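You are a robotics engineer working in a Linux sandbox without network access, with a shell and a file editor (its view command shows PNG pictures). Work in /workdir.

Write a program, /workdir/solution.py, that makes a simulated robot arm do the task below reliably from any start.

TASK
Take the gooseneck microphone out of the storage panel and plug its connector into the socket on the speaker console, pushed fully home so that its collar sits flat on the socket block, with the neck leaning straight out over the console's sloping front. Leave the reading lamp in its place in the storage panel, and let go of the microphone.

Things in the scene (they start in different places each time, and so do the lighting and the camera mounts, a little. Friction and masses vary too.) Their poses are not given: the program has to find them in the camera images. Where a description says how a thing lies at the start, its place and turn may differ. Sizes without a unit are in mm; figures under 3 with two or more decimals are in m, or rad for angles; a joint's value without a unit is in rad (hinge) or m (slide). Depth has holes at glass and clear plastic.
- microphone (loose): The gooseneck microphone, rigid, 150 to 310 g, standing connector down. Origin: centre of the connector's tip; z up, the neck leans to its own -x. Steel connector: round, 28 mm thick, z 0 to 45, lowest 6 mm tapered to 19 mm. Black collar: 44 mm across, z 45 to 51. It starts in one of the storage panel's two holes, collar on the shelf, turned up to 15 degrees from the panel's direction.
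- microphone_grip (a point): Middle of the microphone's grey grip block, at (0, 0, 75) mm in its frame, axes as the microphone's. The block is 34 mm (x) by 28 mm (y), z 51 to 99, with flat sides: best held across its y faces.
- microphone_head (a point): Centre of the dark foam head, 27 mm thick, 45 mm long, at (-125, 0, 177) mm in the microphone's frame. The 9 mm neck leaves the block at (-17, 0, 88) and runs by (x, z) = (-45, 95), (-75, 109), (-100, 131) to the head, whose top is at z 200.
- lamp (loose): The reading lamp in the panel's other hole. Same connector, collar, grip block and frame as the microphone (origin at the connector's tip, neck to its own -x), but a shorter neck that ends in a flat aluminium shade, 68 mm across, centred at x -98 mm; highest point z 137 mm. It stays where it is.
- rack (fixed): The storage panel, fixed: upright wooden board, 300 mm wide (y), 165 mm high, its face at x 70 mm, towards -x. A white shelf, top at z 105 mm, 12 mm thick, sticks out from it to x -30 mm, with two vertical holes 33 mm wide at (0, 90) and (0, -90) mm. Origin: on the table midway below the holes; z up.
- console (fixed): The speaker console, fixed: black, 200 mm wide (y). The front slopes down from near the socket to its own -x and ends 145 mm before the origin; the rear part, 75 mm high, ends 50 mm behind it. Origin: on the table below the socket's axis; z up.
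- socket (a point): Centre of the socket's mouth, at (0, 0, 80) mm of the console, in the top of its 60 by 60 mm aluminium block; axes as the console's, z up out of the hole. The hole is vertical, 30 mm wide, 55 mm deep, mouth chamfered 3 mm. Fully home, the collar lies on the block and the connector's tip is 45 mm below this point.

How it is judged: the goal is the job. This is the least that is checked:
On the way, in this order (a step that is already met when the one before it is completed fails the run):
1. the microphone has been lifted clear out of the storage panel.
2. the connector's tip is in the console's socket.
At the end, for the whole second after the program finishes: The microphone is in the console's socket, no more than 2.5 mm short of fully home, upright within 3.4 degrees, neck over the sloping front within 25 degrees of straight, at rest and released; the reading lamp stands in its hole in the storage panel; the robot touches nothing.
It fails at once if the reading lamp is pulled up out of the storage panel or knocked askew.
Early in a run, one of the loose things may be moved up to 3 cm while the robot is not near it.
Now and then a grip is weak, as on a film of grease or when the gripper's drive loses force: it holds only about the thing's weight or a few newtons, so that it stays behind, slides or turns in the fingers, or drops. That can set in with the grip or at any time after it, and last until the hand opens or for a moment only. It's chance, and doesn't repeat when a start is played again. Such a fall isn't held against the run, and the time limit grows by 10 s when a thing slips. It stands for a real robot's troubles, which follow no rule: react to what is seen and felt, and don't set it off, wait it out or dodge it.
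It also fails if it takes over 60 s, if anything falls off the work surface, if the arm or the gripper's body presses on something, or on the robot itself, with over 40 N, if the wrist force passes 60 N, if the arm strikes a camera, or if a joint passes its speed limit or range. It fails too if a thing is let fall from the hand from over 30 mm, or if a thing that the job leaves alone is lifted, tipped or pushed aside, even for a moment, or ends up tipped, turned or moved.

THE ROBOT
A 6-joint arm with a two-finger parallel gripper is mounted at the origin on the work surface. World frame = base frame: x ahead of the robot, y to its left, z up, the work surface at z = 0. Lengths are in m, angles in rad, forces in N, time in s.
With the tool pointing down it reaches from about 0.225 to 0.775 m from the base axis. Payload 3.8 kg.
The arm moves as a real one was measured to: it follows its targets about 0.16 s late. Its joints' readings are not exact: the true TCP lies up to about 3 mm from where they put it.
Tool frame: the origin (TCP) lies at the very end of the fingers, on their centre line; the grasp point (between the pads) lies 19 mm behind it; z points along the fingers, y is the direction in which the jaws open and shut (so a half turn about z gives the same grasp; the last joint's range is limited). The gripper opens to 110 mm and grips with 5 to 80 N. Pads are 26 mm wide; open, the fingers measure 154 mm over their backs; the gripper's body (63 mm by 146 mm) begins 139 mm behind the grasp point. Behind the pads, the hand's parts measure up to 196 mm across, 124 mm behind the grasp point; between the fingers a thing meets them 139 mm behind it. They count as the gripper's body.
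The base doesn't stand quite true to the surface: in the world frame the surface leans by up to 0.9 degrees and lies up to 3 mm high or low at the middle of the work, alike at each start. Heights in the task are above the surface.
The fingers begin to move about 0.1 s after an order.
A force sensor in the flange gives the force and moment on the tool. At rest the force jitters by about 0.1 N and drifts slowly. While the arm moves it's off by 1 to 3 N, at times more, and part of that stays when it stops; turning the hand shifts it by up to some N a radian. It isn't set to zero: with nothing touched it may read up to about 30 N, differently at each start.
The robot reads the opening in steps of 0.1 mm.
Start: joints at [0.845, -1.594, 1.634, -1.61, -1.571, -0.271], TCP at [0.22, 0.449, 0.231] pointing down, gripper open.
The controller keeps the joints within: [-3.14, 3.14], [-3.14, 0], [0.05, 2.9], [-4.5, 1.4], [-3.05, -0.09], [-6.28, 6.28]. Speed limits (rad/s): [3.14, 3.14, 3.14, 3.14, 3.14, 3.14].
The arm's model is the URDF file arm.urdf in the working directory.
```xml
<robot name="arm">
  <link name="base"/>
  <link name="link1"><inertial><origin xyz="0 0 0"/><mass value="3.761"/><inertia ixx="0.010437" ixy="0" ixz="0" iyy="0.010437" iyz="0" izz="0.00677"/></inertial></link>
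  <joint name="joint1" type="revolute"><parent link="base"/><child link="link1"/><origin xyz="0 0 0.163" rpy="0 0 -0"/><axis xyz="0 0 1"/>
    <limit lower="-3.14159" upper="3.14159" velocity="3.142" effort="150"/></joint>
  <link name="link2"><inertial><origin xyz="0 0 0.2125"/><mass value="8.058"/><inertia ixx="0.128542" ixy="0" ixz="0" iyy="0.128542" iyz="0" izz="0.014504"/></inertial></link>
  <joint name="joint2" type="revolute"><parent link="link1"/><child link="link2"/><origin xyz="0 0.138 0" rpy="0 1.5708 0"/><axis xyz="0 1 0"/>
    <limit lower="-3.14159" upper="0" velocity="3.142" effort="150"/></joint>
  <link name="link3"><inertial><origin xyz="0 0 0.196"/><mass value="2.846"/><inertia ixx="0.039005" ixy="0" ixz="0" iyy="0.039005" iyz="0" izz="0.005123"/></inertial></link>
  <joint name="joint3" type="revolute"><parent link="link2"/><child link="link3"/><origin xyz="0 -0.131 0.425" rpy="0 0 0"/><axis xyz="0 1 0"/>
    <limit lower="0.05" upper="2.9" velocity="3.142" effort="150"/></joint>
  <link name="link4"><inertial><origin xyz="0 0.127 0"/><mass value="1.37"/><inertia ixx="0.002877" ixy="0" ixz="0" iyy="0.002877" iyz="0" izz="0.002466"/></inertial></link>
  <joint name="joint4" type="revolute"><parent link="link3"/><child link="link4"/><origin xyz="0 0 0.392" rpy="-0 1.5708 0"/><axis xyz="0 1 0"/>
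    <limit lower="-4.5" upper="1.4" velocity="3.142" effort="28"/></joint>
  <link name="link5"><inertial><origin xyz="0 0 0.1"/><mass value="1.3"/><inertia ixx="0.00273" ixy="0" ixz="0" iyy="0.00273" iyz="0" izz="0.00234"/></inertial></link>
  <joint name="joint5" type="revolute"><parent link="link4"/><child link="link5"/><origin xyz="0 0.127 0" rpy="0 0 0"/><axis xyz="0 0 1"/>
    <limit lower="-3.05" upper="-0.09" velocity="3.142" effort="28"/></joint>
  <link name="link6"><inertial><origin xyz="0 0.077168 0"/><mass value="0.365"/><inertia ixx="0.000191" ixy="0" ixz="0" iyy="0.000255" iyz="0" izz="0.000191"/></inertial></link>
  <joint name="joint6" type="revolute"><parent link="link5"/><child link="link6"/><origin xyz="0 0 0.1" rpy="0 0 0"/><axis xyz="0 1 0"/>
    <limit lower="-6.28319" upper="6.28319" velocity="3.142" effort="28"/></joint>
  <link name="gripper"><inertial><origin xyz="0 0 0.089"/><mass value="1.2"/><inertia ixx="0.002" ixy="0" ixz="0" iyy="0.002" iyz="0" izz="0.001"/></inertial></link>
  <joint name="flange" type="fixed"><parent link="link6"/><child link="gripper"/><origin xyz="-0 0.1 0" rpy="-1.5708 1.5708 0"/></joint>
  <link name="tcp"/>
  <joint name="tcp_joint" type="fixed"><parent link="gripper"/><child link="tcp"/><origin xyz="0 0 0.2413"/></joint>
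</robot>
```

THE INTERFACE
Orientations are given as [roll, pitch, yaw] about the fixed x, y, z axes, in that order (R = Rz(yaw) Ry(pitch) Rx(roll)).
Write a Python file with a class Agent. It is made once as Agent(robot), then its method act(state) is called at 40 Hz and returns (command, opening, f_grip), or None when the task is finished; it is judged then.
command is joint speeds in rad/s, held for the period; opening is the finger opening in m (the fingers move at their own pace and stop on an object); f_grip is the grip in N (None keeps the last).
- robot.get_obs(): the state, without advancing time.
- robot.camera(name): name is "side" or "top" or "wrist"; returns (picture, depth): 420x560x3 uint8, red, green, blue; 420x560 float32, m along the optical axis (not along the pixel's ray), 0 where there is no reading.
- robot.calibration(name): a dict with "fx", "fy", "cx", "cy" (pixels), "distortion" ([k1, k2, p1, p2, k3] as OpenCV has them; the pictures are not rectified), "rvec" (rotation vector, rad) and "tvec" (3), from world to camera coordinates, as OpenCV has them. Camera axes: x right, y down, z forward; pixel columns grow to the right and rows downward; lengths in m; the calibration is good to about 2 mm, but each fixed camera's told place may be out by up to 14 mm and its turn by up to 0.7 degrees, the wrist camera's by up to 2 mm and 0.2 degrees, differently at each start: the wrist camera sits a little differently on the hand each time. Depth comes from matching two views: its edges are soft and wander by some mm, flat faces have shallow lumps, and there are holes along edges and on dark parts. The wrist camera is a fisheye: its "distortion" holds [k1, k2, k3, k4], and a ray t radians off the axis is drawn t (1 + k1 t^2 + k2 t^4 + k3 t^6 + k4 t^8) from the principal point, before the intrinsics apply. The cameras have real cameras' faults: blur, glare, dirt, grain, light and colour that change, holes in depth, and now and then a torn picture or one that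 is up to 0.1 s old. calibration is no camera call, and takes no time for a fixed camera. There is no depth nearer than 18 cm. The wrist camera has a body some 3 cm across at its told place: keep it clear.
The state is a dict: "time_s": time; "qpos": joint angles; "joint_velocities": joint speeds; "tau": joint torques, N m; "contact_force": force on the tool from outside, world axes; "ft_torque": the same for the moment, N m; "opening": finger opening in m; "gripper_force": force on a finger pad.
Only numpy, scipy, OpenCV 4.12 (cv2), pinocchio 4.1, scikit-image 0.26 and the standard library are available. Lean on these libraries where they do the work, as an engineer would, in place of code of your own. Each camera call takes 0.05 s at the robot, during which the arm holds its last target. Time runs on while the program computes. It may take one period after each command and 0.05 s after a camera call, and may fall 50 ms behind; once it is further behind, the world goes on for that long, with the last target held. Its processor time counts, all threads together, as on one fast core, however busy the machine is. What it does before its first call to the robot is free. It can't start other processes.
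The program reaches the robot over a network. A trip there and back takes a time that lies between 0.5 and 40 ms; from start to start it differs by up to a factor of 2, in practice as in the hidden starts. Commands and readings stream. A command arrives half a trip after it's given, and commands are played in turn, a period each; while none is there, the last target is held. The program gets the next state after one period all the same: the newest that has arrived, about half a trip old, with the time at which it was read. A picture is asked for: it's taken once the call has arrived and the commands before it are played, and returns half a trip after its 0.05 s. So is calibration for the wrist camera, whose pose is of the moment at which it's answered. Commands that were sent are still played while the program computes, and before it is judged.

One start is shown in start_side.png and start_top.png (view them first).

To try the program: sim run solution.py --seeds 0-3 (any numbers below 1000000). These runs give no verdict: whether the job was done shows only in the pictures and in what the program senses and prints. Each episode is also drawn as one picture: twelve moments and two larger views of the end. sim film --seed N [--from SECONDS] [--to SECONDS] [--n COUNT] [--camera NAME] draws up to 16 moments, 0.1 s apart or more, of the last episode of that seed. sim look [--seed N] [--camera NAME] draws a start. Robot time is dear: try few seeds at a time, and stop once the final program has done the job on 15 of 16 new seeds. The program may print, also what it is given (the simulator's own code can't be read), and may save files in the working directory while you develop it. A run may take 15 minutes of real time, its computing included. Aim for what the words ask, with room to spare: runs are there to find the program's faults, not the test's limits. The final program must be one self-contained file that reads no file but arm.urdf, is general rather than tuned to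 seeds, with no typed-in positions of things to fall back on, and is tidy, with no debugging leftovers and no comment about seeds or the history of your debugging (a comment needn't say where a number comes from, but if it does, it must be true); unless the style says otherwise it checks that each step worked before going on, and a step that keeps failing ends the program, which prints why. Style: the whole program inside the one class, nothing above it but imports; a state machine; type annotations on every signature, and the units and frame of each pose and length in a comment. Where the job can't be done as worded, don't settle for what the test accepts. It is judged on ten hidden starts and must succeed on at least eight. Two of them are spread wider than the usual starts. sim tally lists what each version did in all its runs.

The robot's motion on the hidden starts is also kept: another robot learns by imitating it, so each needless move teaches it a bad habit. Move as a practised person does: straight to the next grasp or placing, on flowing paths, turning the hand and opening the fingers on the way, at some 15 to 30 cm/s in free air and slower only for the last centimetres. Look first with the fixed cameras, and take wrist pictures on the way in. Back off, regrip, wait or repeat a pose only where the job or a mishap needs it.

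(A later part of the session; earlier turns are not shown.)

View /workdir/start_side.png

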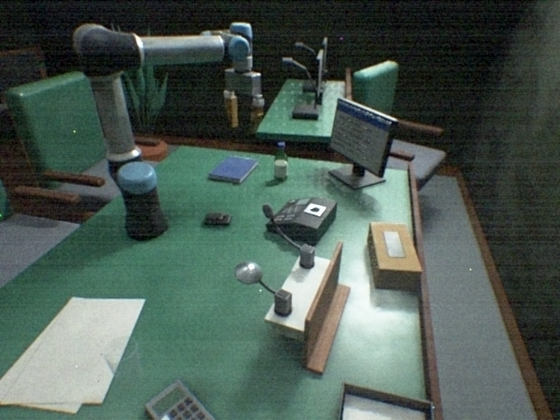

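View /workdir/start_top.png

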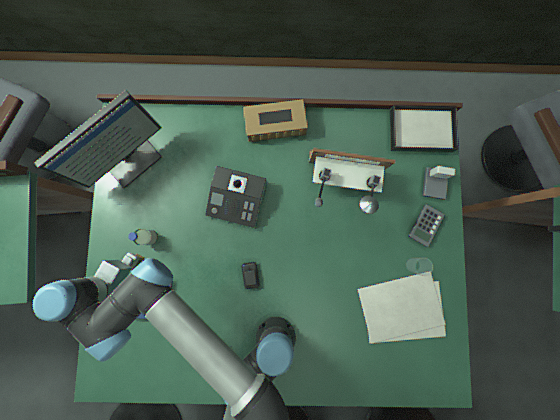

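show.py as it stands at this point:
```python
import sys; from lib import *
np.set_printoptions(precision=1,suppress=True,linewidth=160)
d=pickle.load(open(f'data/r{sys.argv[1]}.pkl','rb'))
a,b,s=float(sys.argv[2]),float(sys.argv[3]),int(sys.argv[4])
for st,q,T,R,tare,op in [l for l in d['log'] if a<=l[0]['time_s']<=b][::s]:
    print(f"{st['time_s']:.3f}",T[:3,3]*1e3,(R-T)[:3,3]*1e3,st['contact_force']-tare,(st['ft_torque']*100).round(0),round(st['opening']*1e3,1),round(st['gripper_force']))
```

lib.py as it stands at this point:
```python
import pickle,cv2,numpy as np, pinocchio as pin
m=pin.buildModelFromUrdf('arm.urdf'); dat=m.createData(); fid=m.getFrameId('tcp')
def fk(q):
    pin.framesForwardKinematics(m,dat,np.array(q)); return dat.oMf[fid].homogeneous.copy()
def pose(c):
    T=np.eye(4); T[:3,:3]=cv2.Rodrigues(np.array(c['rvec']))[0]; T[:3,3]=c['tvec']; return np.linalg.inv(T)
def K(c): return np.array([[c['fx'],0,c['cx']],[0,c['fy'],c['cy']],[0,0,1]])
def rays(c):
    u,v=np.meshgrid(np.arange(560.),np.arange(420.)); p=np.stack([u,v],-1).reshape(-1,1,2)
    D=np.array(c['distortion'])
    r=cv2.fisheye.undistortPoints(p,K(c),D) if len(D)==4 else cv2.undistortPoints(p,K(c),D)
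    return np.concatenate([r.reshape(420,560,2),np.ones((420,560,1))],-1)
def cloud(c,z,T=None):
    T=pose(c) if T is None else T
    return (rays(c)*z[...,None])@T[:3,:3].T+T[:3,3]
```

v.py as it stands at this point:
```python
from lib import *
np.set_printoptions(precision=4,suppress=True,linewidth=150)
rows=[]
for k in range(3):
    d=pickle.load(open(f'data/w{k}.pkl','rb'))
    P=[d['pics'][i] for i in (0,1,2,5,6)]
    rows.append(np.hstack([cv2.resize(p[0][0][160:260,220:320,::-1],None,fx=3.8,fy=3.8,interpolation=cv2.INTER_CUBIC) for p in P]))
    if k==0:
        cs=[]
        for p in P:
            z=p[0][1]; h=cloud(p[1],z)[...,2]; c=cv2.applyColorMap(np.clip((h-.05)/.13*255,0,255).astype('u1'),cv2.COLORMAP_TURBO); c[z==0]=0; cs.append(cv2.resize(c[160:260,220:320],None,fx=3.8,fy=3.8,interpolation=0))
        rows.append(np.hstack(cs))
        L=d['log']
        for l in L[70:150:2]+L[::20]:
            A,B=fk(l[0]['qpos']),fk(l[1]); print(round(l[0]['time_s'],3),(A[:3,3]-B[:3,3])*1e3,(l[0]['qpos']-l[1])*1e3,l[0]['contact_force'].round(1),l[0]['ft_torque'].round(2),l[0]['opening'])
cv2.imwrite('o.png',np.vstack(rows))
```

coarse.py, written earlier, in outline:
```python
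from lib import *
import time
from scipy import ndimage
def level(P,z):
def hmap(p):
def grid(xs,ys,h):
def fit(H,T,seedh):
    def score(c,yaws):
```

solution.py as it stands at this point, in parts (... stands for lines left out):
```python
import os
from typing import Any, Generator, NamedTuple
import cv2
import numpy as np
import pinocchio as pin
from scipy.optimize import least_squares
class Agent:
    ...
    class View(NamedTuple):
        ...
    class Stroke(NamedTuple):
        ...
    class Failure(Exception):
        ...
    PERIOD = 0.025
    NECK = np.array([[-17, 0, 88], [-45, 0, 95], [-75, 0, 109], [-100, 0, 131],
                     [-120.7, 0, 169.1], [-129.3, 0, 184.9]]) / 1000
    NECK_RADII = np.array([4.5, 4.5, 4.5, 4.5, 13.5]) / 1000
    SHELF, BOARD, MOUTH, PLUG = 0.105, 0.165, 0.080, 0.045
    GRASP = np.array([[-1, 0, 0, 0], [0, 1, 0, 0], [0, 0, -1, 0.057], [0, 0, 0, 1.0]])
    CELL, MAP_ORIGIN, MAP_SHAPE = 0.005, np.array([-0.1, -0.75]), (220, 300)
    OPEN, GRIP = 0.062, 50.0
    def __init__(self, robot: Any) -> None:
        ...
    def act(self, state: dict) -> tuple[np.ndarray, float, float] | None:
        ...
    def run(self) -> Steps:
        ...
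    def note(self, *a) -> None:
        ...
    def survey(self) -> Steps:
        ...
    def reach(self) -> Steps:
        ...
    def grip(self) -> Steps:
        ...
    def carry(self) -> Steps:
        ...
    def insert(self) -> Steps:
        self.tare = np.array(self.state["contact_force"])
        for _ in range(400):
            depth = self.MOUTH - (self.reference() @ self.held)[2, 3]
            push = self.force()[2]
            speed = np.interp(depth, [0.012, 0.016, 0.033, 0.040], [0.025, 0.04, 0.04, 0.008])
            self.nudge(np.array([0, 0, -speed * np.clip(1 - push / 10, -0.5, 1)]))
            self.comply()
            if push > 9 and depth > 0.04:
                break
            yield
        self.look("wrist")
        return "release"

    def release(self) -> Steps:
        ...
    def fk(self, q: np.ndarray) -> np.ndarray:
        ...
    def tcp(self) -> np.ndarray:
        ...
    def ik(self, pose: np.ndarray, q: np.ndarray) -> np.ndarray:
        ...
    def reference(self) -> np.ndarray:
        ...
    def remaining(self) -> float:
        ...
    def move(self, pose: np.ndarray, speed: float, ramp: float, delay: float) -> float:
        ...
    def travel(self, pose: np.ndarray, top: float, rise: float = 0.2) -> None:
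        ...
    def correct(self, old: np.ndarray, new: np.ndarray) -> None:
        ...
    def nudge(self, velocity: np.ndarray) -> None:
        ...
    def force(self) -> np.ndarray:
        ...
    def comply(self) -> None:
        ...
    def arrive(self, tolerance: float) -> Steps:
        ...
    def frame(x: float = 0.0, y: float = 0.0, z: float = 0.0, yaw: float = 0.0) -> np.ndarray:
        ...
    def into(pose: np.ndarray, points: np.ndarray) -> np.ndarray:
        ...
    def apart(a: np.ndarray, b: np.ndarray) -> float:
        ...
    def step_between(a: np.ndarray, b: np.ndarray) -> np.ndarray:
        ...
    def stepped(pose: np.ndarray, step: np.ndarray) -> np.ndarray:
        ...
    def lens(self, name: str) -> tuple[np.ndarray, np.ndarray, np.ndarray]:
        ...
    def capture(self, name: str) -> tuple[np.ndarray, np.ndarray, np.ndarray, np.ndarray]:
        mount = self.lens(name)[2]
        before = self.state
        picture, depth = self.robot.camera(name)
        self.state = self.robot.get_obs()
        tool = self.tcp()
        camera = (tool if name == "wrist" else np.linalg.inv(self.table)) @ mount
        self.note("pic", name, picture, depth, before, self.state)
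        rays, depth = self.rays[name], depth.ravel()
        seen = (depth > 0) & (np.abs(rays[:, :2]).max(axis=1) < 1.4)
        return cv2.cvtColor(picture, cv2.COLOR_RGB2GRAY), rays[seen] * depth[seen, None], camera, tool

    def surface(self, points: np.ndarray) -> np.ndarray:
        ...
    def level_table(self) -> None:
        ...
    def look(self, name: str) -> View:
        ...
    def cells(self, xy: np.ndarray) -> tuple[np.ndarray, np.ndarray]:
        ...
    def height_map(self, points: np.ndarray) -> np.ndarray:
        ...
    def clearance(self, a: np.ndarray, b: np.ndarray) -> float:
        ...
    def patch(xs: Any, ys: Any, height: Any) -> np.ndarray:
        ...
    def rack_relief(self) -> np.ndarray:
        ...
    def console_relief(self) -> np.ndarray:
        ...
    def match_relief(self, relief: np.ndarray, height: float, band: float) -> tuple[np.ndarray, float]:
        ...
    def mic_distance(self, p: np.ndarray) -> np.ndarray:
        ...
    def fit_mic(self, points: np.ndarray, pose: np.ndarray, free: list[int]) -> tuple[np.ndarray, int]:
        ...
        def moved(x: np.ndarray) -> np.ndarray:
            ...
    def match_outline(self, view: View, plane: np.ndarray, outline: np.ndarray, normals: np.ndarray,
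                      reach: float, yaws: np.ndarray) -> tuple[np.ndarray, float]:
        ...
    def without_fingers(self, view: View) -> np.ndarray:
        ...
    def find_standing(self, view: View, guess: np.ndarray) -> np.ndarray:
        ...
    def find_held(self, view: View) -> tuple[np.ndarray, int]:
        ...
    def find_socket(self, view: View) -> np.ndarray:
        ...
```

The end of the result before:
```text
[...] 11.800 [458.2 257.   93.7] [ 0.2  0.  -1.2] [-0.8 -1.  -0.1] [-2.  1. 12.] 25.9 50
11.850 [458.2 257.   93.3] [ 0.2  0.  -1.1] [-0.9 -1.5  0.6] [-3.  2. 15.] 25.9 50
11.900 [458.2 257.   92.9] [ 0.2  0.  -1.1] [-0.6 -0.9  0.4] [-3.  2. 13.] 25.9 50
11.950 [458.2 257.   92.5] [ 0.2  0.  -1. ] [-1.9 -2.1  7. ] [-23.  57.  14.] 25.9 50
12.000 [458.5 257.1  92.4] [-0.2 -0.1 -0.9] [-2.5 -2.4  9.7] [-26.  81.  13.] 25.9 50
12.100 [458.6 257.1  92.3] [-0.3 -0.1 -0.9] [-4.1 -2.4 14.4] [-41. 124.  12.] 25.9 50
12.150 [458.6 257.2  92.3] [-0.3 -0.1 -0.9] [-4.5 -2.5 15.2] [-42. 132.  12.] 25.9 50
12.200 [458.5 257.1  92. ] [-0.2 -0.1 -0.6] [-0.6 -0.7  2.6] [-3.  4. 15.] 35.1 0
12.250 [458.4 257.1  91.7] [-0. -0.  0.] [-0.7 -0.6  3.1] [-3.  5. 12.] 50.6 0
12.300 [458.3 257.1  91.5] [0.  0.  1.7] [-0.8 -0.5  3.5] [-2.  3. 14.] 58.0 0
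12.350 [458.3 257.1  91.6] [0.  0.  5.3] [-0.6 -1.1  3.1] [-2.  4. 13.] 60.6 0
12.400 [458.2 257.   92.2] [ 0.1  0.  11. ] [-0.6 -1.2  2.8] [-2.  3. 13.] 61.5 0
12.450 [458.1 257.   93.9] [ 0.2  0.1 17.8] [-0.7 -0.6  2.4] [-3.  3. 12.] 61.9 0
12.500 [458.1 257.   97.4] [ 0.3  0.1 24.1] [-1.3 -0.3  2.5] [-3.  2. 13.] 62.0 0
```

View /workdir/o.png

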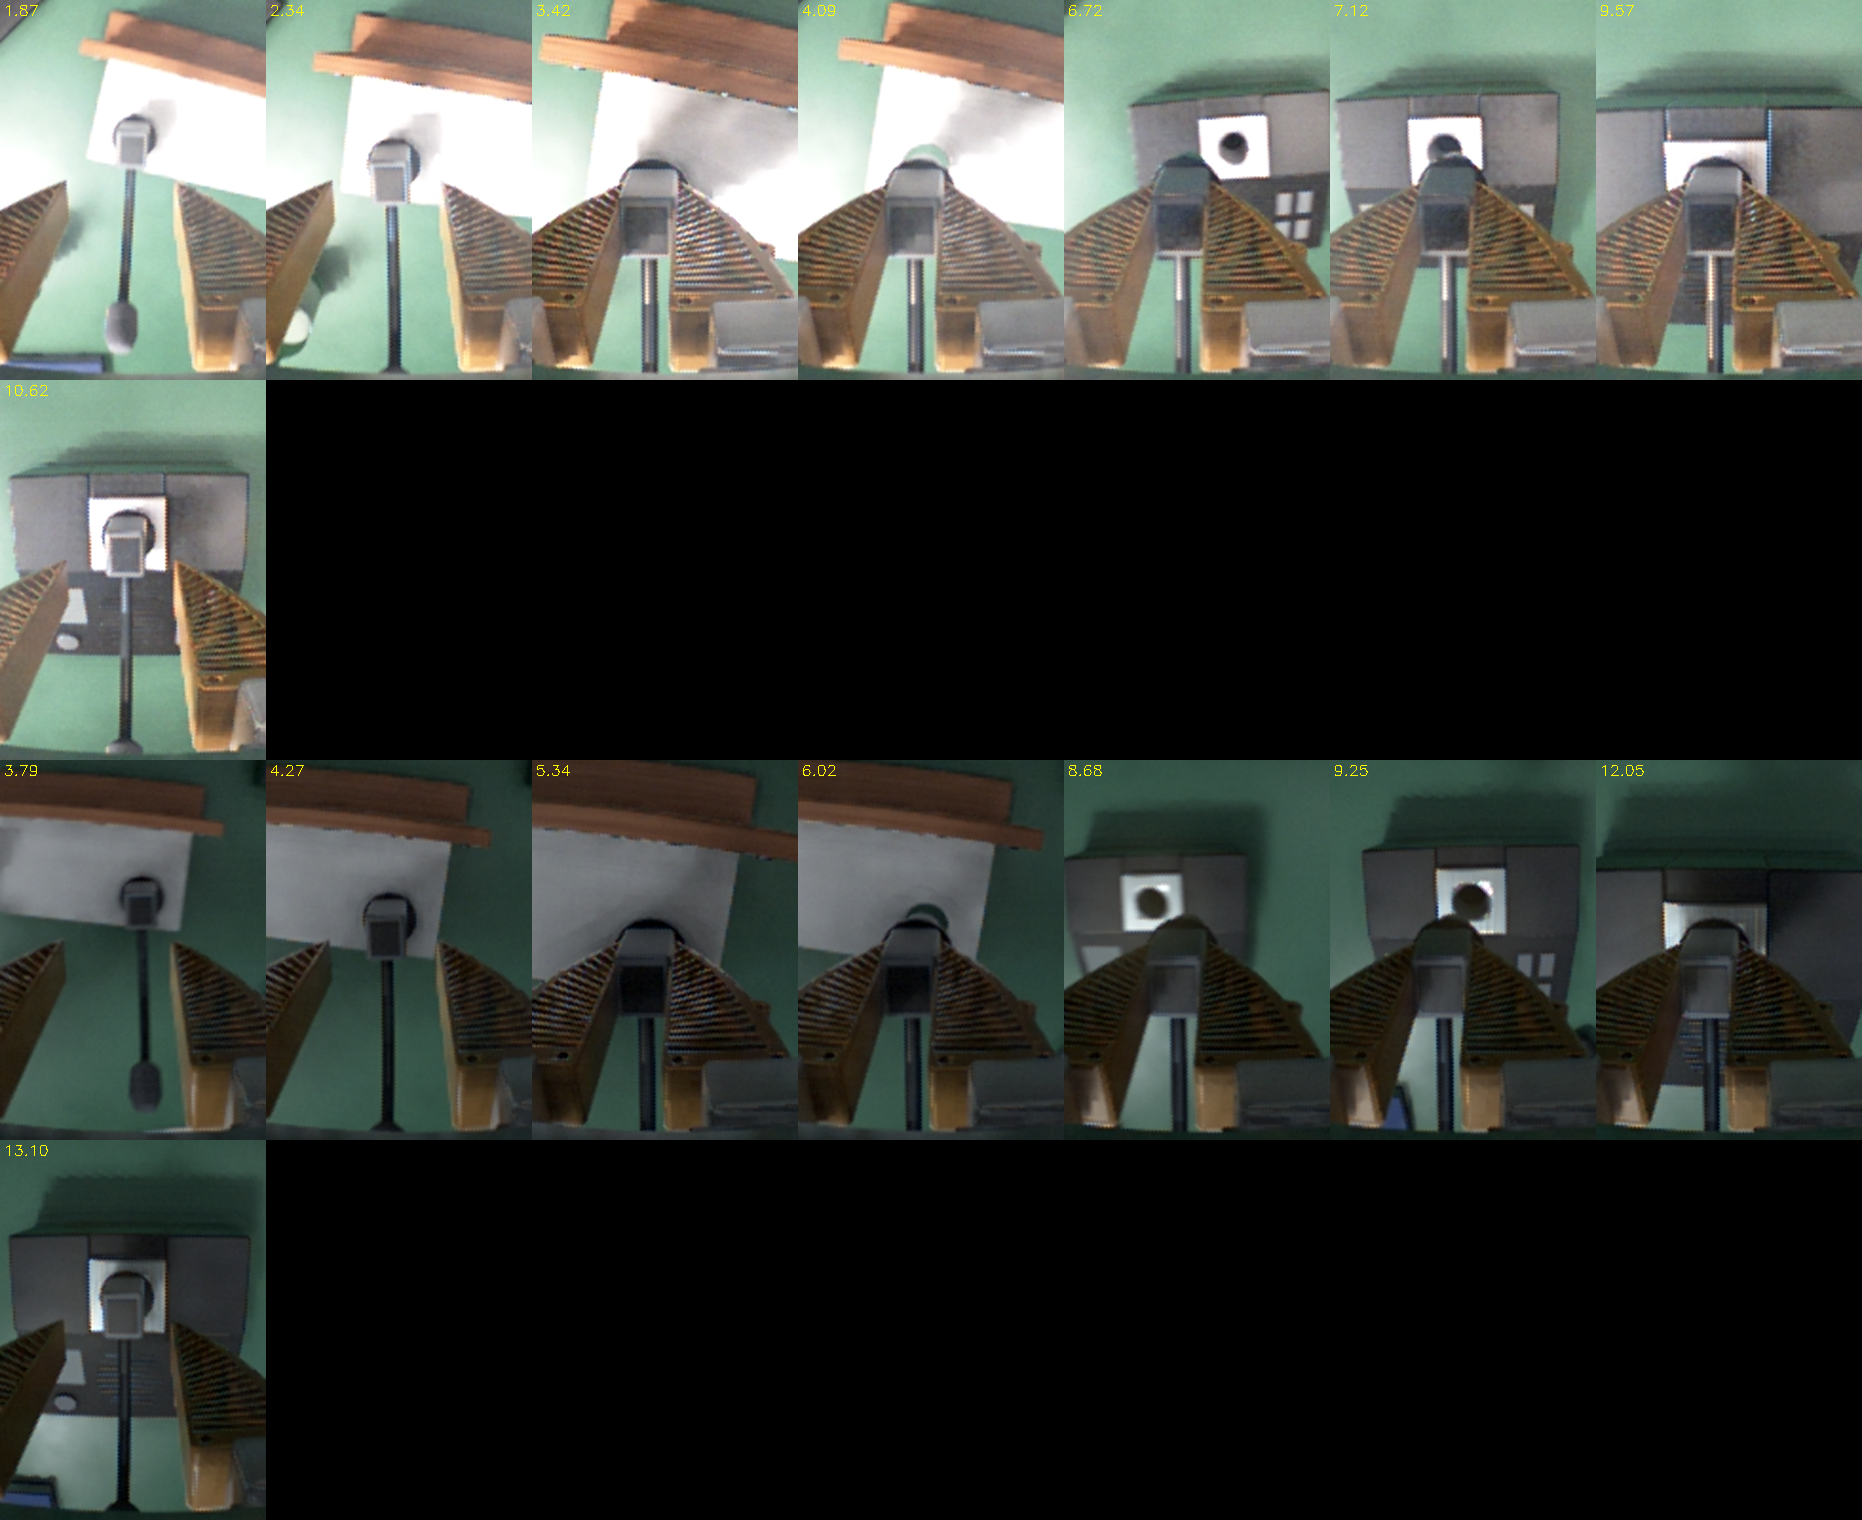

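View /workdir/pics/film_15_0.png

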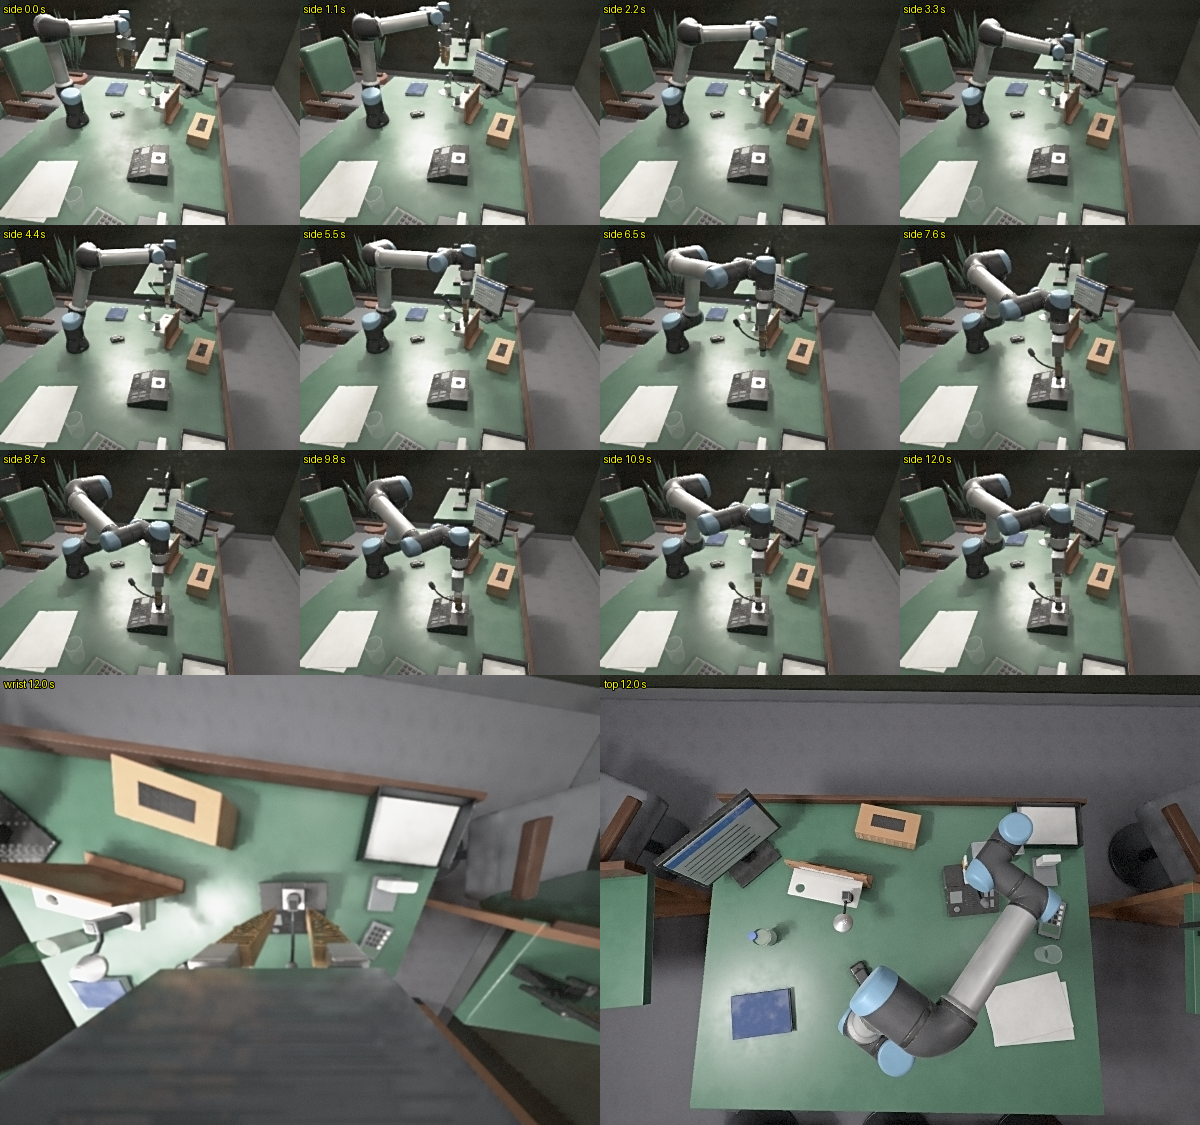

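```bash
cd /workdir; python3 show.py 750498743 4.1 6.8 1 | awk '{k=$(NF-1)" "$NF; if(k!=p)print; p=k}'
python3 - <<'E'
import re
s=open('solution.py').read()
s=s.replace("""        self.state = self.robot.get_obs()
        tool = self.tcp()
""","""        tool = self.tcp()
        self.state = self.robot.get_obs()
""")
s=s.replace("""            if push > 9 and depth > 0.04:""","""            if push > 9 and depth > 0.04 or depth > 0.05:""")
open('solution.py','w').write(s)
E
cat solution.py devtail.py > dev.py; sim run dev.py --seeds 2-9 | grep -E 'seed|peaks|tag|held|end|socket|fail|Err' | cut -c1-150
```

```text
4.117 [544.4 367.8 186.6] [-0.2 -0.2 25.3] [ 0.6 -1.8 -0.9] [  2. -42.  11.] 26.0 50
5.892 [591.1 -18.2 244.3] [  5.4 -48.4   0.3] [-0.3 -1.6 -2. ] [  8. -39.  10.] 26.1 38
5.917 [591.9 -25.2 244.3] [  5.4 -48.4   0.3] [ 0.4 -1.3 -2. ] [  5. -39.  11.] 26.8 25
5.942 [592.8 -32.1 244.3] [  5.4 -48.4   0.3] [ 0.9 -0.3 -1.9] [  5. -40.  13.] 27.0 22
5.967 [593.6 -39.1 244.3] [  5.4 -48.4   0.3] [ 0.8  0.  -0.2] [  6. -38.   9.] 27.0 21
5.992 [594.4 -46.  244.3] [  5.4 -48.4   0.3] [ 1.   1.  -2.6] [  5. -43.  11.] 25.8 50
seed 2: ran (12.41 s, 0.23 s of it while the program computed)
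  peaks (forces smoothed over 0.04 s; joint_speed as a share of its limit): {'wrist_N': 11.54, 'joint_speed': 0.2}
    tag 794432243
    4.09 held <[-0.6  0.3 58. ] [180.   0. 180.]> <[-1.6  0.3 57. ] [180.    0.9 180. ]> 1354 0.02588
    4.82 held <[-1.9  0.3 57. ] [180.   1. 180.]> 1356 0.02588
    6.39 held <[-1.6  0.3 57. ] [180.    0.8 180. ]> 1339 0.02588
    6.39 socket <[ 491.6 -279.7   80. ] [  0.    0.  -12.8]> 0.5137
    6.80 held <[-2.1  0.3 57.1] [180.    1.1 180. ]> 1344 0.02588
    6.80 socket <[ 491.5 -277.6   80. ] [  0.    0.  -12.8]> 0.4555
    11.05 end <[  1.2   1.  -44.1] [-0.  -0.8  0.8]>
seed 3: ran (22.04 s, 0.33 s of it while the program computed)
  peaks (forces smoothed over 0.04 s; joint_speed as a share of its limit): {'wrist_N': 35.53, 'joint_speed': 0.24}
    tag 794403075
    5.43 held <[-0.7  0.7 57. ] [180.   0. 180.]> <[-3.1  0.7 56. ] [180.    1.7 180. ]> 1231 0.02588
    6.16 held <[-2.6  0.7 70.6] [180.    1.3 180. ]> 1000 0.02525
    8.76 held <[-2.7  0.7 70.6] [180.    1.3 180. ]> 1004 0.02525
    8.76 socket <[622.5 277.5  80. ] [ 0.  -0.   9.9]> 0.5374
    9.22 held <[-2.7  0.7 70.6] [180.    1.3 180. ]> 1012 0.02525
    9.22 socket <[622.5 277.5  80. ] [ 0.  -0.   9.9]> 0.4555
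    20.69 end <[ -1.1   0.4 -44.5] [-0.  -0.6  0.5]>
seed 4: ran (12.89 s, 0.16 s of it while the program computed)
  peaks (forces smoothed over 0.04 s; joint_speed as a share of its limit): {'wrist_N': 2.78, 'joint_speed': 0.26}
    tag 794445086
    3.43 held <[ 0.1  0.5 56.5] [180.   0. 180.]> <[-1.5  0.5 55.5] [180.   1. 180.]> 1296 0.026
    4.17 held <[-1.8  0.5 55.7] [180.    1.2 180. ]> 1368 0.02712
    6.32 held <[-1.9  0.5 55.8] [180.    1.2 180. ]> 1367 0.02712
    6.32 socket <[ 578.3 -190.8   80. ] [ 0.   0.  -8.6]> 0.5028
    6.74 held <[-1.6  0.5 55.8] [180.   1. 180.]> 1342 0.02712
    6.74 socket <[ 578.3 -190.8   80. ] [ 0.   0.  -6.6]> 0.4559
    11.59 end <[  1.6   1.6 -44. ] [-0.  -0.9  1.4]>
seed 5: ran (12.87 s, 0.22 s of it while the program computed)
  peaks (forces smoothed over 0.04 s; joint_speed as a share of its limit): {'wrist_N': 8.78, 'joint_speed': 0.24}
    tag 794456349
    4.72 held <[-0.4  0.5 57.2] [180.   0. 180.]> <[-3.3  0.5 55.4] [180.    1.4 180. ]> 1056 0.026
    5.44 held <[-3.1  0.5 55.3] [180.    1.4 180. ]> 1187 0.026
    7.00 held <[-3.5  0.5 55.3] [180.    1.6 180. ]> 1189 0.026
    7.00 socket <[676.1 122.8  80. ] [  0.    0.  -13.3]> 0.5094
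    7.42 held <[-3.3  0.5 55.3] [180.    1.4 180. ]> 1202 0.026
    7.42 socket <[676.2 125.3  80. ] [  0.    0.  -13.3]> 0.4321
    11.57 end <[  2.8   0.7 -43.6] [-0.  -1.4  1.1]>
seed 6: ran (12.45 s, 0.27 s of it while the program computed)
  peaks (forces smoothed over 0.04 s; joint_speed as a share of its limit): {'wrist_N': 8.76, 'joint_speed': 0.2}
    tag 807916506
    3.54 held <[ 0.   0.5 57.1] [180.   0. 180.]> <[-2.1  0.5 56.3] [180.    1.1 180. ]> 1363 0.02588
    4.28 held <[-2.5  0.5 56.4] [180.    1.4 180. ]> 1324 0.02588
    6.01 held <[-2.4  0.5 56.3] [180.    1.3 180. ]> 1316 0.02588
    6.01 socket <[ 621.  -171.3   80. ] [ 0.   0.  -5.4]> 0.5055
    6.43 held <[-2.2  0.5 56.4] [180.    1.3 180. ]> 1327 0.02588
    6.43 socket <[ 620.9 -172.8   80. ] [ 0.   0.  -3.4]> 0.4417
    11.08 end <[  1.7  -0.7 -44.6] [ 0.  -0.8  0.3]>
seed 7: ran (12.13 s, 0.17 s of it while the program computed)
  peaks (forces smoothed over 0.04 s; joint_speed as a share of its limit): {'wrist_N': 11.01, 'joint_speed': 0.21}
    tag 809378147
    4.28 held <[-0.3  1.5 58.3] [180.   0. 180.]> <[-2.2  1.5 56.9] [180.    1.1 180. ]> 1302 0.02588
    5.00 held <[-2.2  1.5 56.9] [180.    1.1 180. ]> 1247 0.02588
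    6.20 held <[-2.1  1.5 56.9] [180.    1.1 180. ]> 1296 0.02588
    6.20 socket <[564.5 232.3  80. ] [ 0.  -0.   9.9]> 0.575
    6.61 held <[-2.2  1.5 57. ] [180.    1.2 180. ]> 1233 0.02588
    6.61 socket <[565.1 231.9  80. ] [ 0.  -0.   9.9]> 0.4855
    10.78 end <[  1.3  -1.  -43.7] [ 0.  -1.2 -0.4]>
seed 8: ran (12.45 s, 0.22 s of it while the program computed)
  peaks (forces smoothed over 0.04 s; joint_speed as a share of its limit): {'wrist_N': 10.08, 'joint_speed': 0.2}
    tag 810651434
    3.32 held <[-0.6  1.4 57.3] [180.   0. 180.]> <[-3.2  1.4 55.7] [180.    1.5 180. ]> 1343 0.02588
    4.05 held <[-2.5  1.4 55.9] [180.    1.2 180. ]> 1299 0.02588
    6.38 held <[-3.   1.4 55.9] [180.    1.3 180. ]> 1302 0.02588
    6.38 socket <[ 541.8 -218.7   80. ] [ 0.   0.  -3.4]> 0.5457
    6.78 held <[-2.4  1.4 55.9] [180.    1.2 180. ]> 1286 0.02588
    6.78 socket <[ 541.9 -216.7   80. ] [ 0.   0.  -3.4]> 0.4846
    11.10 end <[  1.3   0.7 -43.8] [-0.  -1.1  1. ]>
seed 9: ran (14.48 s, 0.3 s of it while the program computed)
  peaks (forces smoothed over 0.04 s; joint_speed as a share of its limit): {'wrist_N': 8.73, 'joint_speed': 0.27}
    tag 821204028
    5.24 held <[-0.3 -0.5 56.5] [180.   0. 180.]> <[-1.8 -0.5 55.1] [180.    1.1 180. ]> 1358 0.02612
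    5.97 held <[-2.  -0.5 55.2] [180.    1.3 180. ]> 1317 0.02612
    8.32 held <[-1.9 -0.5 55. ] [180.    1.3 180. ]> 1351 0.02612
    8.32 socket <[564.  269.9  80. ] [ 0.  -0.  10.7]> 0.4233
    8.94 held <[-2.  -0.5 55.2] [180.    1.2 180. ]> 1347 0.02612
    8.94 socket <[563.9 267.4  80. ] [ 0.  -0.  12.7]> 0.4318
    13.12 end <[  1.    0.7 -43.9] [ 0.  -0.8 -1.4]>
seed 2 drawn, picture: /workdir/pics/film_23_2.png
seed 3 drawn, picture: /workdir/pics/film_23_3.png
seed 4 drawn, picture: /workdir/pics/film_23_4.png
seed 5 drawn, picture: /workdir/pics/film_23_5.png
seed 6 drawn, picture: /workdir/pics/film_23_6.png
seed 7 drawn, picture: /workdir/pics/film_23_7.png
seed 8 drawn, picture: /workdir/pics/film_23_8.png
seed 9 drawn, picture: /workdir/pics/film_23_9.png
```

```bash
cd /workdir; for t in 794403075 794445086; do echo $t; python3 show.py $t 3 21 1 | awk '{k=$(NF-1)" "$NF; if(k!=p)print; p=k}' | head -50; done; python3 show.py 794403075 9.4 12 3;  python3 show.py 794445086 9 10.8 3
```

```text
794403075
3.008 [ 478.2 -165.8  290.3] [ 18.3 -45.1  -0.3] [ 2.5 -1.5 -0.1] [ 1. -2.  2.] 62.0 0
5.183 [ 560.7 -364.8  117.3] [ 0.  -0.  -0.3] [-0.3  0.3 -0.2] [-1. -1.  1.] 59.0 0
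5.208 [ 560.7 -364.9  117.2] [ 0.  -0.  -0.2] [-0.7  0.2 -0.1] [ 2. -5.  1.] 52.9 0
5.233 [ 560.8 -364.9  117.2] [ 0.  -0.  -0.2] [-0.4  0.5 -0.1] [ 1. -4.  0.] 45.0 0
5.258 [ 560.8 -364.9  117.1] [ 0.  -0.  -0.1] [-0.3  0.4  0.1] [ 1. -4.  2.] 36.0 0
5.283 [ 560.8 -364.9  117.1] [ 0.   0.  -0.1] [ 1.5 -7.7  4.6] [-78.   9.  -5.] 26.6 31
5.308 [ 560.8 -364.9  117.1] [ 0.  -0.  -0.1] [1.1 0.4 2. ] [ -2. -25.   2.] 25.9 50
5.508 [ 560.8 -364.9  117.1] [-0. -0.  0.] [-0.1  0.2  0.7] [ 4. -3.  1.] 26.9 21
5.533 [ 560.8 -364.9  117.1] [-0.   0.   0.3] [0.  0.8 0.9] [ 8. -0.  0.] 27.2 15
5.558 [ 560.8 -364.9  117.1] [-0.   0.   0.9] [-0.   0.7  0.8] [ 6. -2.  1.] 27.4 13
5.583 [ 560.8 -364.9  117.1] [-0.   0.   1.8] [0.1 0.6 0.5] [ 3. -5.  1.] 27.4 12
5.858 [ 560.6 -364.8  129.3] [ 0.2 -0.1 27.7] [-1.1 -0.4 -2.7] [-6. -2.  2.] 27.2 12
5.883 [ 560.6 -364.8  132.5] [ 0.2 -0.1 29.5] [-2.6  1.4 -4.5] [-6. 10.  2.] 25.4 52
5.908 [ 560.6 -364.8  136. ] [ 0.2 -0.2 31. ] [-2.9  0.7 -4.4] [4. 2. 2.] 25.2 50
19.767 [620.3 276.2 107.5] [-0.4 -0.  -0.6] [ 2.9 -0.2  4.1] [  2. -41.   3.] 28.4 0
19.792 [620.1 276.2 107.3] [-0.2 -0.  -0.4] [ 1.4 -0.4  2.7] [ 2. -4.  1.] 34.4 0
19.817 [620.  276.2 107.1] [-0.1  0.  -0.2] [1.1 0.2 2.5] [ 1. -2. -0.] 42.2 0
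19.842 [619.9 276.2 107. ] [-0.   0.   0.1] [1.3 0.5 2.8] [-0. -2.  0.] 50.1 0
19.867 [619.9 276.2 107. ] [-0.   0.   0.7] [1.2 0.4 2.8] [ 0. -2.  1.] 55.0 0
19.892 [619.9 276.2 106.9] [0.  0.  1.7] [1.4 0.3 2.9] [-1. -3.  1.] 57.9 0
19.917 [619.9 276.2 106.9] [0.  0.  3.2] [1.2 0.5 2.9] [ 0. -3.  2.] 59.5 0
19.942 [619.8 276.1 107. ] [0.  0.  5.3] [1.1 0.6 2.9] [-1. -3.  3.] 60.5 0
19.967 [619.8 276.1 107.2] [0.1 0.  8. ] [0.7 0.8 2.8] [-0. -3.  1.] 61.1 0
19.992 [619.8 276.1 107.6] [ 0.1  0.  11. ] [1.2 0.9 2.5] [ 1. -4.  0.] 61.5 0
20.017 [619.7 276.1 108.3] [ 0.1  0.  14.4] [0.7 0.9 2.1] [ 1. -1. -1.] 61.8 0
20.042 [619.7 276.1 109.3] [ 0.2  0.  17.8] [0.1 0.2 1.3] [-0. -1.  0.] 61.9 0
20.092 [619.6 276.1 112.7] [ 0.3  0.  24.2] [ 0.6 -0.3  0.4] [-1. -2.  2.] 62.0 0
794445086
3.008 [498.1 304.2 119.8] [ 0.1  0.  -2.8] [-5.6  6.2 -2.2] [20. 19.  8.] 62.0 0
3.183 [498.1 304.2 117.3] [ 0.   0.  -0.3] [0.1 0.9 1. ] [21. 22.  8.] 59.0 0
3.208 [498.1 304.2 117.2] [ 0.   0.  -0.2] [0.3 0.7 0.8] [21. 20.  9.] 52.9 0
3.233 [498.2 304.2 117.1] [ 0.   0.  -0.1] [0.  0.6 0.6] [21. 21. 10.] 45.0 0
3.258 [498.2 304.2 117.1] [ 0.   0.  -0.1] [0.6 0.4 0.2] [19. 19.  7.] 36.0 0
3.283 [498.2 304.2 117.1] [ 0.   0.  -0.1] [-0.8 -6.3 -0.2] [-61.  16.   3.] 26.6 31
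3.308 [498.2 304.2 117.1] [-0.  -0.  -0.1] [-0.1  0.2  1.2] [12. 27. 11.] 26.0 50
3.508 [498.2 304.2 117.1] [-0.  -0.   0.1] [0.1 0.7 1.7] [19. 26. 12.] 27.0 21
3.533 [498.2 304.2 117.1] [-0.  -0.   0.4] [-0.1  0.7  1.7] [20. 25. 11.] 27.1 19
3.558 [498.2 304.2 117.1] [-0.  -0.   0.9] [0.1 0.6 1.5] [19. 24. 11.] 27.1 18
10.667 [ 578.4 -191.3   86.6] [-0.1  0.  -0.3] [-0.1  0.7  2.3] [18. 24.  9.] 30.1 0
10.692 [ 578.3 -191.3   86.5] [-0.   0.  -0.2] [-0.3  0.7  2.2] [20. 26.  9.] 36.2 0
10.717 [ 578.3 -191.3   86.5] [-0.   0.  -0.1] [-0.4  0.6  2. ] [18. 25. 10.] 44.1 0
10.742 [ 578.3 -191.3   86.4] [0.  0.  0.1] [-0.4  0.8  2. ] [19. 24. 11.] 51.5 0
10.767 [ 578.3 -191.3   86.4] [ 0.  -0.   0.7] [-0.4  0.7  2.1] [18. 25. 11.] 55.8 0
10.792 [ 578.3 -191.3   86.4] [ 0.  -0.   1.7] [-0.4  0.7  1.8] [18. 23. 10.] 58.4 0
10.817 [ 578.3 -191.3   86.4] [ 0.  -0.   3.2] [-0.3  0.7  2. ] [19. 25. 10.] 59.9 0
10.842 [ 578.3 -191.3   86.4] [ 0.  -0.   5.3] [-0.4  0.5  1.9] [19. 26. 10.] 60.8 0
10.867 [ 578.2 -191.2   86.6] [ 0.1 -0.   8. ] [-0.7  1.1  1.9] [19. 26. 11.] 61.2 0
10.892 [ 578.2 -191.2   87. ] [ 0.1 -0.  11. ] [-0.5  1.5  1.8] [23. 25. 11.] 61.5 0
10.917 [ 578.2 -191.2   87.7] [ 0.1 -0.1 14.4] [-0.   1.4  0.7] [21. 25. 11.] 61.8 0
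10.942 [ 578.1 -191.2   88.8] [ 0.2 -0.1 17.8] [0.5 1.4 0.6] [21. 24.  8.] 61.9 0
10.992 [ 578.1 -191.2   92.2] [ 0.2 -0.1 24.2] [ 0.3  1.6 -0.1] [17. 24.  9.] 62.0 0
9.417 [622.1 276.7 177.9] [ -0.1   0.  -22.3] [-1.5  0.3 -0.5] [-0. -4.  1.] 25.2 50
9.492 [622.  276.7 168.2] [ -0.1   0.  -19.2] [-0.5 -0.1 -1.1] [-2. -3.  1.] 25.2 50
9.567 [621.8 276.7 159. ] [  0.1   0.1 -13.1] [-0.1 -0.8 -2.2] [-1. -5.  1.] 25.2 50
9.642 [621.7 276.6 152. ] [ 0.2  0.1 -8.9] [ 0.5  1.1 -0.8] [-1. -2.  1.] 25.2 50
9.717 [621.7 276.7 147.4] [ 0.2  0.1 -6.1] [ 1.  -0.3  0.3] [-1. -4.  1.] 25.2 50
9.792 [621.7 276.7 144.2] [ 0.2  0.1 -4.7] [ 0.6  0.6 -0. ] [ 1. -2.  1.] 25.2 50
9.867 [621.8 276.7 141.9] [ 0.2  0.  -4.3] [0.5 0.4 0.1] [-0. -3.  1.] 25.2 50
9.942 [621.8 276.7 139.8] [ 0.2  0.  -3.9] [0.8 0.1 1.4] [-1. -3.  1.] 25.2 50
10.017 [621.8 276.7 138. ] [ 0.2  0.  -3.9] [1.  1.  0.5] [-0. -1.  2.] 25.2 50
10.092 [621.8 276.7 136.1] [ 0.2  0.  -3.9] [0.9 0.6 0.1] [-0. -4. -0.] 25.2 50
10.167 [621.8 276.7 134.3] [ 0.1  0.  -3.9] [1.1 0.2 0.6] [-0. -2.  2.] 25.2 50
10.242 [621.8 276.7 132.5] [ 0.1  0.  -3.9] [ 1.3 -0.8  0.1] [-1. -4.  1.] 25.2 50
10.317 [621.8 276.7 130.7] [ 0.1  0.  -3.9] [ 0.5 -0.3 -0. ] [-0. -3.  2.] 25.2 50
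10.392 [621.8 276.7 128.9] [ 0.2  0.  -4. ] [ 0.6  0.7 -0.4] [-1. -2.  2.] 25.2 50
10.467 [621.8 276.7 127. ] [ 0.2  0.  -4.2] [-0.4  0.3  0.3] [-1. -1.  2.] 25.2 50
10.542 [621.8 276.7 125.2] [ 0.1  0.  -4.7] [1.  0.8 1.1] [ 1. -3.  1.] 25.2 50
10.617 [621.8 276.7 123.1] [ 0.1  0.  -5.6] [ 0.5 -0.3  0. ] [-0. -4.  1.] 25.2 50
10.692 [621.8 276.7 120.7] [ 0.1  0.  -6.2] [ 0.9 -0.2  0.1] [-1. -3.  2.] 25.2 50
10.767 [621.8 276.7 118. ] [ 0.1  0.  -6.5] [ 0.8 -0.   0. ] [-1. -2.  2.] 25.2 50
10.842 [621.8 276.7 115.1] [ 0.1  0.  -6.4] [0.6 0.7 0.3] [-0. -2.  0.] 25.2 50
10.917 [621.8 276.7 112.1] [ 0.2  0.  -6.4] [ 0.3 -0.2  0.7] [-2. -1.  0.] 25.2 50
10.992 [621.8 276.7 109.2] [ 0.2  0.  -6.4] [1.3 0.  0.3] [ 1. -3. -0.] 25.2 50
11.067 [622.  276.7 107. ] [-0.1 -0.  -4.2] [-4.8 -1.1 24.7] [-56. 188.   0.] 25.2 50
11.142 [622.7 276.9 106.7] [-0.9 -0.2 -2.5] [-10.7  -3.2  37.8] [-116.  385.   -2.] 25.2 50
11.217 [622.7 276.9 106.8] [-1.2 -0.3 -1.1] [-9.7 -3.  34. ] [-103.  340.   -4.] 25.2 50
11.292 [622.5 276.9 107. ] [-1.1 -0.3  0.1] [-4.6 -1.1 23.2] [-53. 168.  -1.] 25.2 50
11.367 [622.4 276.9 107.3] [-1.  -0.3  0.9] [ 1.8  0.9 11. ] [ 13. -33.   2.] 25.2 50
11.442 [621.9 276.7 107.6] [-0.5 -0.1 -0.9] [1.1 0.7 2.5] [  6. -24.   1.] 25.2 50
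11.517 [621.6 276.6 107.5] [-0.2 -0.  -3.1] [1.5 0.7 3.3] [  7. -28.   2.] 25.2 50
11.592 [621.7 276.7 107.2] [-0.4 -0.1 -2.2] [-5.  -1.1 18.2] [-51. 169.  -2.] 25.2 50
11.667 [621.9 276.7 107. ] [-0.6 -0.1 -0.6] [-5.6 -1.2 22.7] [-62. 200.  -2.] 25.2 50
11.742 [621.9 276.7 107.2] [-0.6 -0.1  0.8] [-2.8 -0.3 15.5] [-34. 105.  -1.] 25.2 50
11.817 [621.7 276.7 107.5] [-0.5 -0.1 -0. ] [1.5 0.5 4.5] [ 11. -40.   2.] 25.2 50
11.892 [621.4 276.6 107.6] [-0.2 -0.  -2.5] [1.3 0.6 1.9] [  5. -17.   1.] 25.2 50
11.967 [621.5 276.6 107.3] [-0.3 -0.1 -2.7] [-2.2 -0.5 13.4] [-29. 101.  -0.] 25.2 50
9.017 [ 578.2 -191.2   95.9] [ 0.1 -0.1 -1.2] [0.4 0.4 0.5] [17. 21.  8.] 27.1 18
9.092 [ 578.2 -191.2   95.3] [ 0.1 -0.1 -1.2] [0.4 0.1 0.8] [17. 23.  9.] 27.1 18
9.167 [ 578.2 -191.2   94.7] [ 0.1 -0.1 -1.1] [0.  0.6 1.5] [18. 24.  8.] 27.1 18
9.242 [ 578.2 -191.2   94.1] [ 0.1 -0.1 -1.1] [0.7 0.7 1. ] [19. 22.  8.] 27.1 18
9.317 [ 578.2 -191.2   93.6] [ 0.1 -0.1 -1.1] [0.  0.6 0.6] [18. 24. 10.] 27.1 18
9.392 [ 578.2 -191.2   93.1] [ 0.1 -0.1 -1.1] [0.2 0.5 0.9] [17. 23.  9.] 27.1 18
9.467 [ 578.2 -191.2   92.5] [ 0.1 -0.1 -1.1] [0.3 0.4 1. ] [18. 22.  9.] 27.1 18
9.542 [ 578.2 -191.2   92. ] [ 0.1 -0.1 -1.1] [-0.3  0.5  1.6] [19. 24.  7.] 27.1 18
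9.617 [ 578.3 -191.3   91.6] [-0.   0.  -1.1] [-0.1  0.1  4.5] [25. 31. 10.] 27.1 18
9.692 [ 578.4 -191.3   91.2] [-0.1  0.  -1. ] [0.8 0.3 4.3] [24. 23. 10.] 27.1 18
9.767 [ 578.4 -191.3   90.8] [-0.1  0.  -1. ] [0.3 0.5 3.9] [25. 22.  8.] 27.1 18
9.842 [ 578.4 -191.3   90.5] [-0.1  0.  -1. ] [0.8 0.3 4. ] [24. 21. 10.] 27.1 18
9.917 [ 578.4 -191.3   90.1] [-0.1  0.  -1. ] [0.5 0.3 4. ] [27. 21.  7.] 27.1 18
9.992 [ 578.4 -191.3   89.7] [-0.1  0.  -1. ] [0.6 0.6 4.2] [24. 20.  9.] 27.1 18
10.067 [ 578.4 -191.3   89.4] [-0.1  0.  -1. ] [0.1 0.6 3.5] [27. 22. 10.] 27.1 18
10.142 [ 578.4 -191.3   89. ] [-0.1  0.  -1. ] [0.5 1.  3.9] [27. 22.  9.] 27.1 18
10.217 [ 578.4 -191.3   88.7] [-0.1  0.  -1. ] [0.3 1.2 4.2] [28. 21. 10.] 27.1 18
10.292 [ 578.4 -191.3   88.3] [-0.1  0.  -1. ] [-0.4  0.8  4.3] [27. 22. 10.] 27.1 18
10.367 [ 578.4 -191.3   87.9] [-0.1  0.  -1. ] [-0.1  0.8  4. ] [25. 22.  9.] 27.1 18
10.442 [ 578.4 -191.3   87.6] [-0.1  0.  -1. ] [-0.5  0.6  4.2] [25. 23. 10.] 27.1 18
10.567 [ 578.4 -191.3   87. ] [-0.1  0.  -0.6] [0.1 1.1 4.2] [27. 22. 10.] 27.1 18
10.642 [ 578.4 -191.3   86.7] [-0.1  0.  -0.4] [-0.1  0.9  4. ] [26. 23. 10.] 27.1 18
10.717 [ 578.3 -191.3   86.5] [-0.   0.  -0.1] [-0.4  0.6  2. ] [18. 25. 10.] 44.1 0
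10.792 [ 578.3 -191.3   86.4] [ 0.  -0.   1.7] [-0.4  0.7  1.8] [18. 23. 10.] 58.4 0
```

```bash
cd /workdir; cat > v.py <<'E'
from lib import *
import glob
for f in sorted(glob.glob('data/r*.pkl'))[2:]:
    d=pickle.load(open(f,'rb')); out=[]
    N=d['notes']
    for a,b in zip(N,N[1:]):
        if a[1]=='pic' and b[1]=='floor':
            s=a[5]; v=(fk(s['qpos']+s['joint_velocities']*.01)-fk(s['qpos']))[:3,3]*100
            out.append(f"{b[2]*1e3:5.1f}(vz{v[2]*100:3.0f},xy{np.hypot(*v[:2])*100:2.0f})")
    print(*out)
E
python3 v.py; cat > v2.py <<'E'
from coarse import *
for k in range(10):
    d=pickle.load(open(f'data/p{k}.pkl','rb'))
    for n in ('top','side'):
        p,H,r,c=scene(*d[n][0],d[n+'_cal']); print(k,n,r[0].round(3),round(np.degrees(r[1])),round(r[2],2),c[0].round(3),round(np.degrees(c[1])),round(c[2],2))
E
python3 v2.py
```

```text
  0.1(vz-12,xy12)  -0.0(vz-18,xy 1)   0.1(vz -0,xy 0)   0.2(vz 20,xy 0)   0.8(vz -3,xy25)   2.4(vz-17,xy 3)   0.9(vz  0,xy 0)   0.9(vz  4,xy 0)
 -1.0(vz-12,xy11)  -0.9(vz-18,xy 1)  -1.0(vz  0,xy 0)  -0.9(vz 20,xy 0)  -1.8(vz -3,xy24)  -0.5(vz-17,xy 3)  -1.9(vz -0,xy 0)  -1.8(vz  4,xy 0)
  0.3(vz-11,xy12)   0.4(vz-18,xy 0)   0.5(vz  0,xy 0)   0.6(vz 20,xy 0)  -0.8(vz -2,xy25)  -0.9(vz-17,xy 1)  -0.8(vz -1,xy 0)  -0.9(vz  4,xy 0)
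 -1.0(vz-12,xy13)  -0.6(vz-18,xy 1)  -0.1(vz -0,xy 0)  -0.3(vz 20,xy 0)   0.1(vz -3,xy24)  -6.6(vz-17,xy 2)   0.7(vz -0,xy 0)   0.3(vz  4,xy 0)
  0.2(vz-12,xy12)   0.2(vz-18,xy 3)   0.0(vz -0,xy 0)   0.2(vz 20,xy 0)   0.1(vz -3,xy24)  -0.4(vz-17,xy 6)  -0.6(vz  0,xy 0)  -0.3(vz  4,xy 0)
 -1.7(vz-12,xy11)  -1.5(vz-18,xy 2)  -1.3(vz  0,xy 0)  -1.4(vz 20,xy 0)  -1.0(vz -3,xy25)   0.8(vz-17,xy 6)  -0.3(vz -0,xy 0)  -0.5(vz  4,xy 0)
 -0.5(vz-12,xy12)  -0.3(vz-18,xy 1)  -0.2(vz  0,xy 0)  -1.9(vz 20,xy 0)  -2.4(vz -3,xy24)  -2.4(vz-17,xy 2)  -2.2(vz -0,xy 0)  -2.3(vz  4,xy 0)
 -0.0(vz-12,xy12)   0.2(vz-18,xy 7)   0.6(vz  0,xy 0)   0.5(vz 20,xy 0)  -0.3(vz -2,xy25)   1.5(vz-18,xy 1)   0.4(vz -0,xy 0)   0.1(vz  4,xy 0)
0 top [0.538 0.275] -13 0.77 [ 0.612 -0.272] 5 0.8
0 side [0.515 0.274] -16 0.48 [ 0.609 -0.272] 8 0.87
1 top [ 0.598 -0.246] 6 0.8 [0.454 0.269] -1 0.82
1 side [ 0.604 -0.27 ] 3 0.81 [0.474 0.252] 5 0.69
2 top [0.481 0.218] -9 0.77 [ 0.569 -0.185] -3 0.79
2 side [0.492 0.273] -13 0.46 [ 0.575 -0.203] -8 0.84
3 top [ 0.5   -0.275] -5 0.78 [0.674 0.112] -17 0.75
3 side [ 0.5   -0.276] -5 0.75 [0.673 0.114] -15 0.75
4 top [ 0.544 -0.296] 11 0.8 [0.62 0.27] 7 0.77
4 side [ 0.549 -0.27 ] 9 0.8 [0.646 0.24 ] -14 0.63
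5 top [0.576 0.151] -6 0.79 [ 0.508 -0.282] -11 0.78
5 side [0.567 0.161] -11 0.58 [ 0.5   -0.266] -10 0.84
6 top [0.536 0.307] -6 0.78 [ 0.618 -0.18 ] -5 0.81
6 side [0.531 0.303] 1 0.57 [ 0.628 -0.167] -3 0.86
7 top [ 0.564 -0.112] -8 0.77 [0.564 0.227] 9 0.8
7 side [ 0.55  -0.116] -5 0.7 [0.554 0.244] 12 0.62
8 top [0.5   0.225] 5 0.76 [ 0.545 -0.229] -3 0.82
8 side [0.486 0.243] 10 0.52 [ 0.537 -0.236] -2 0.85
9 top [ 0.665 -0.168] 6 0.74 [0.584 0.271] 7 0.79
9 side [ 0.64  -0.149] 7 0.86 [0.558 0.281] 13 0.65
```

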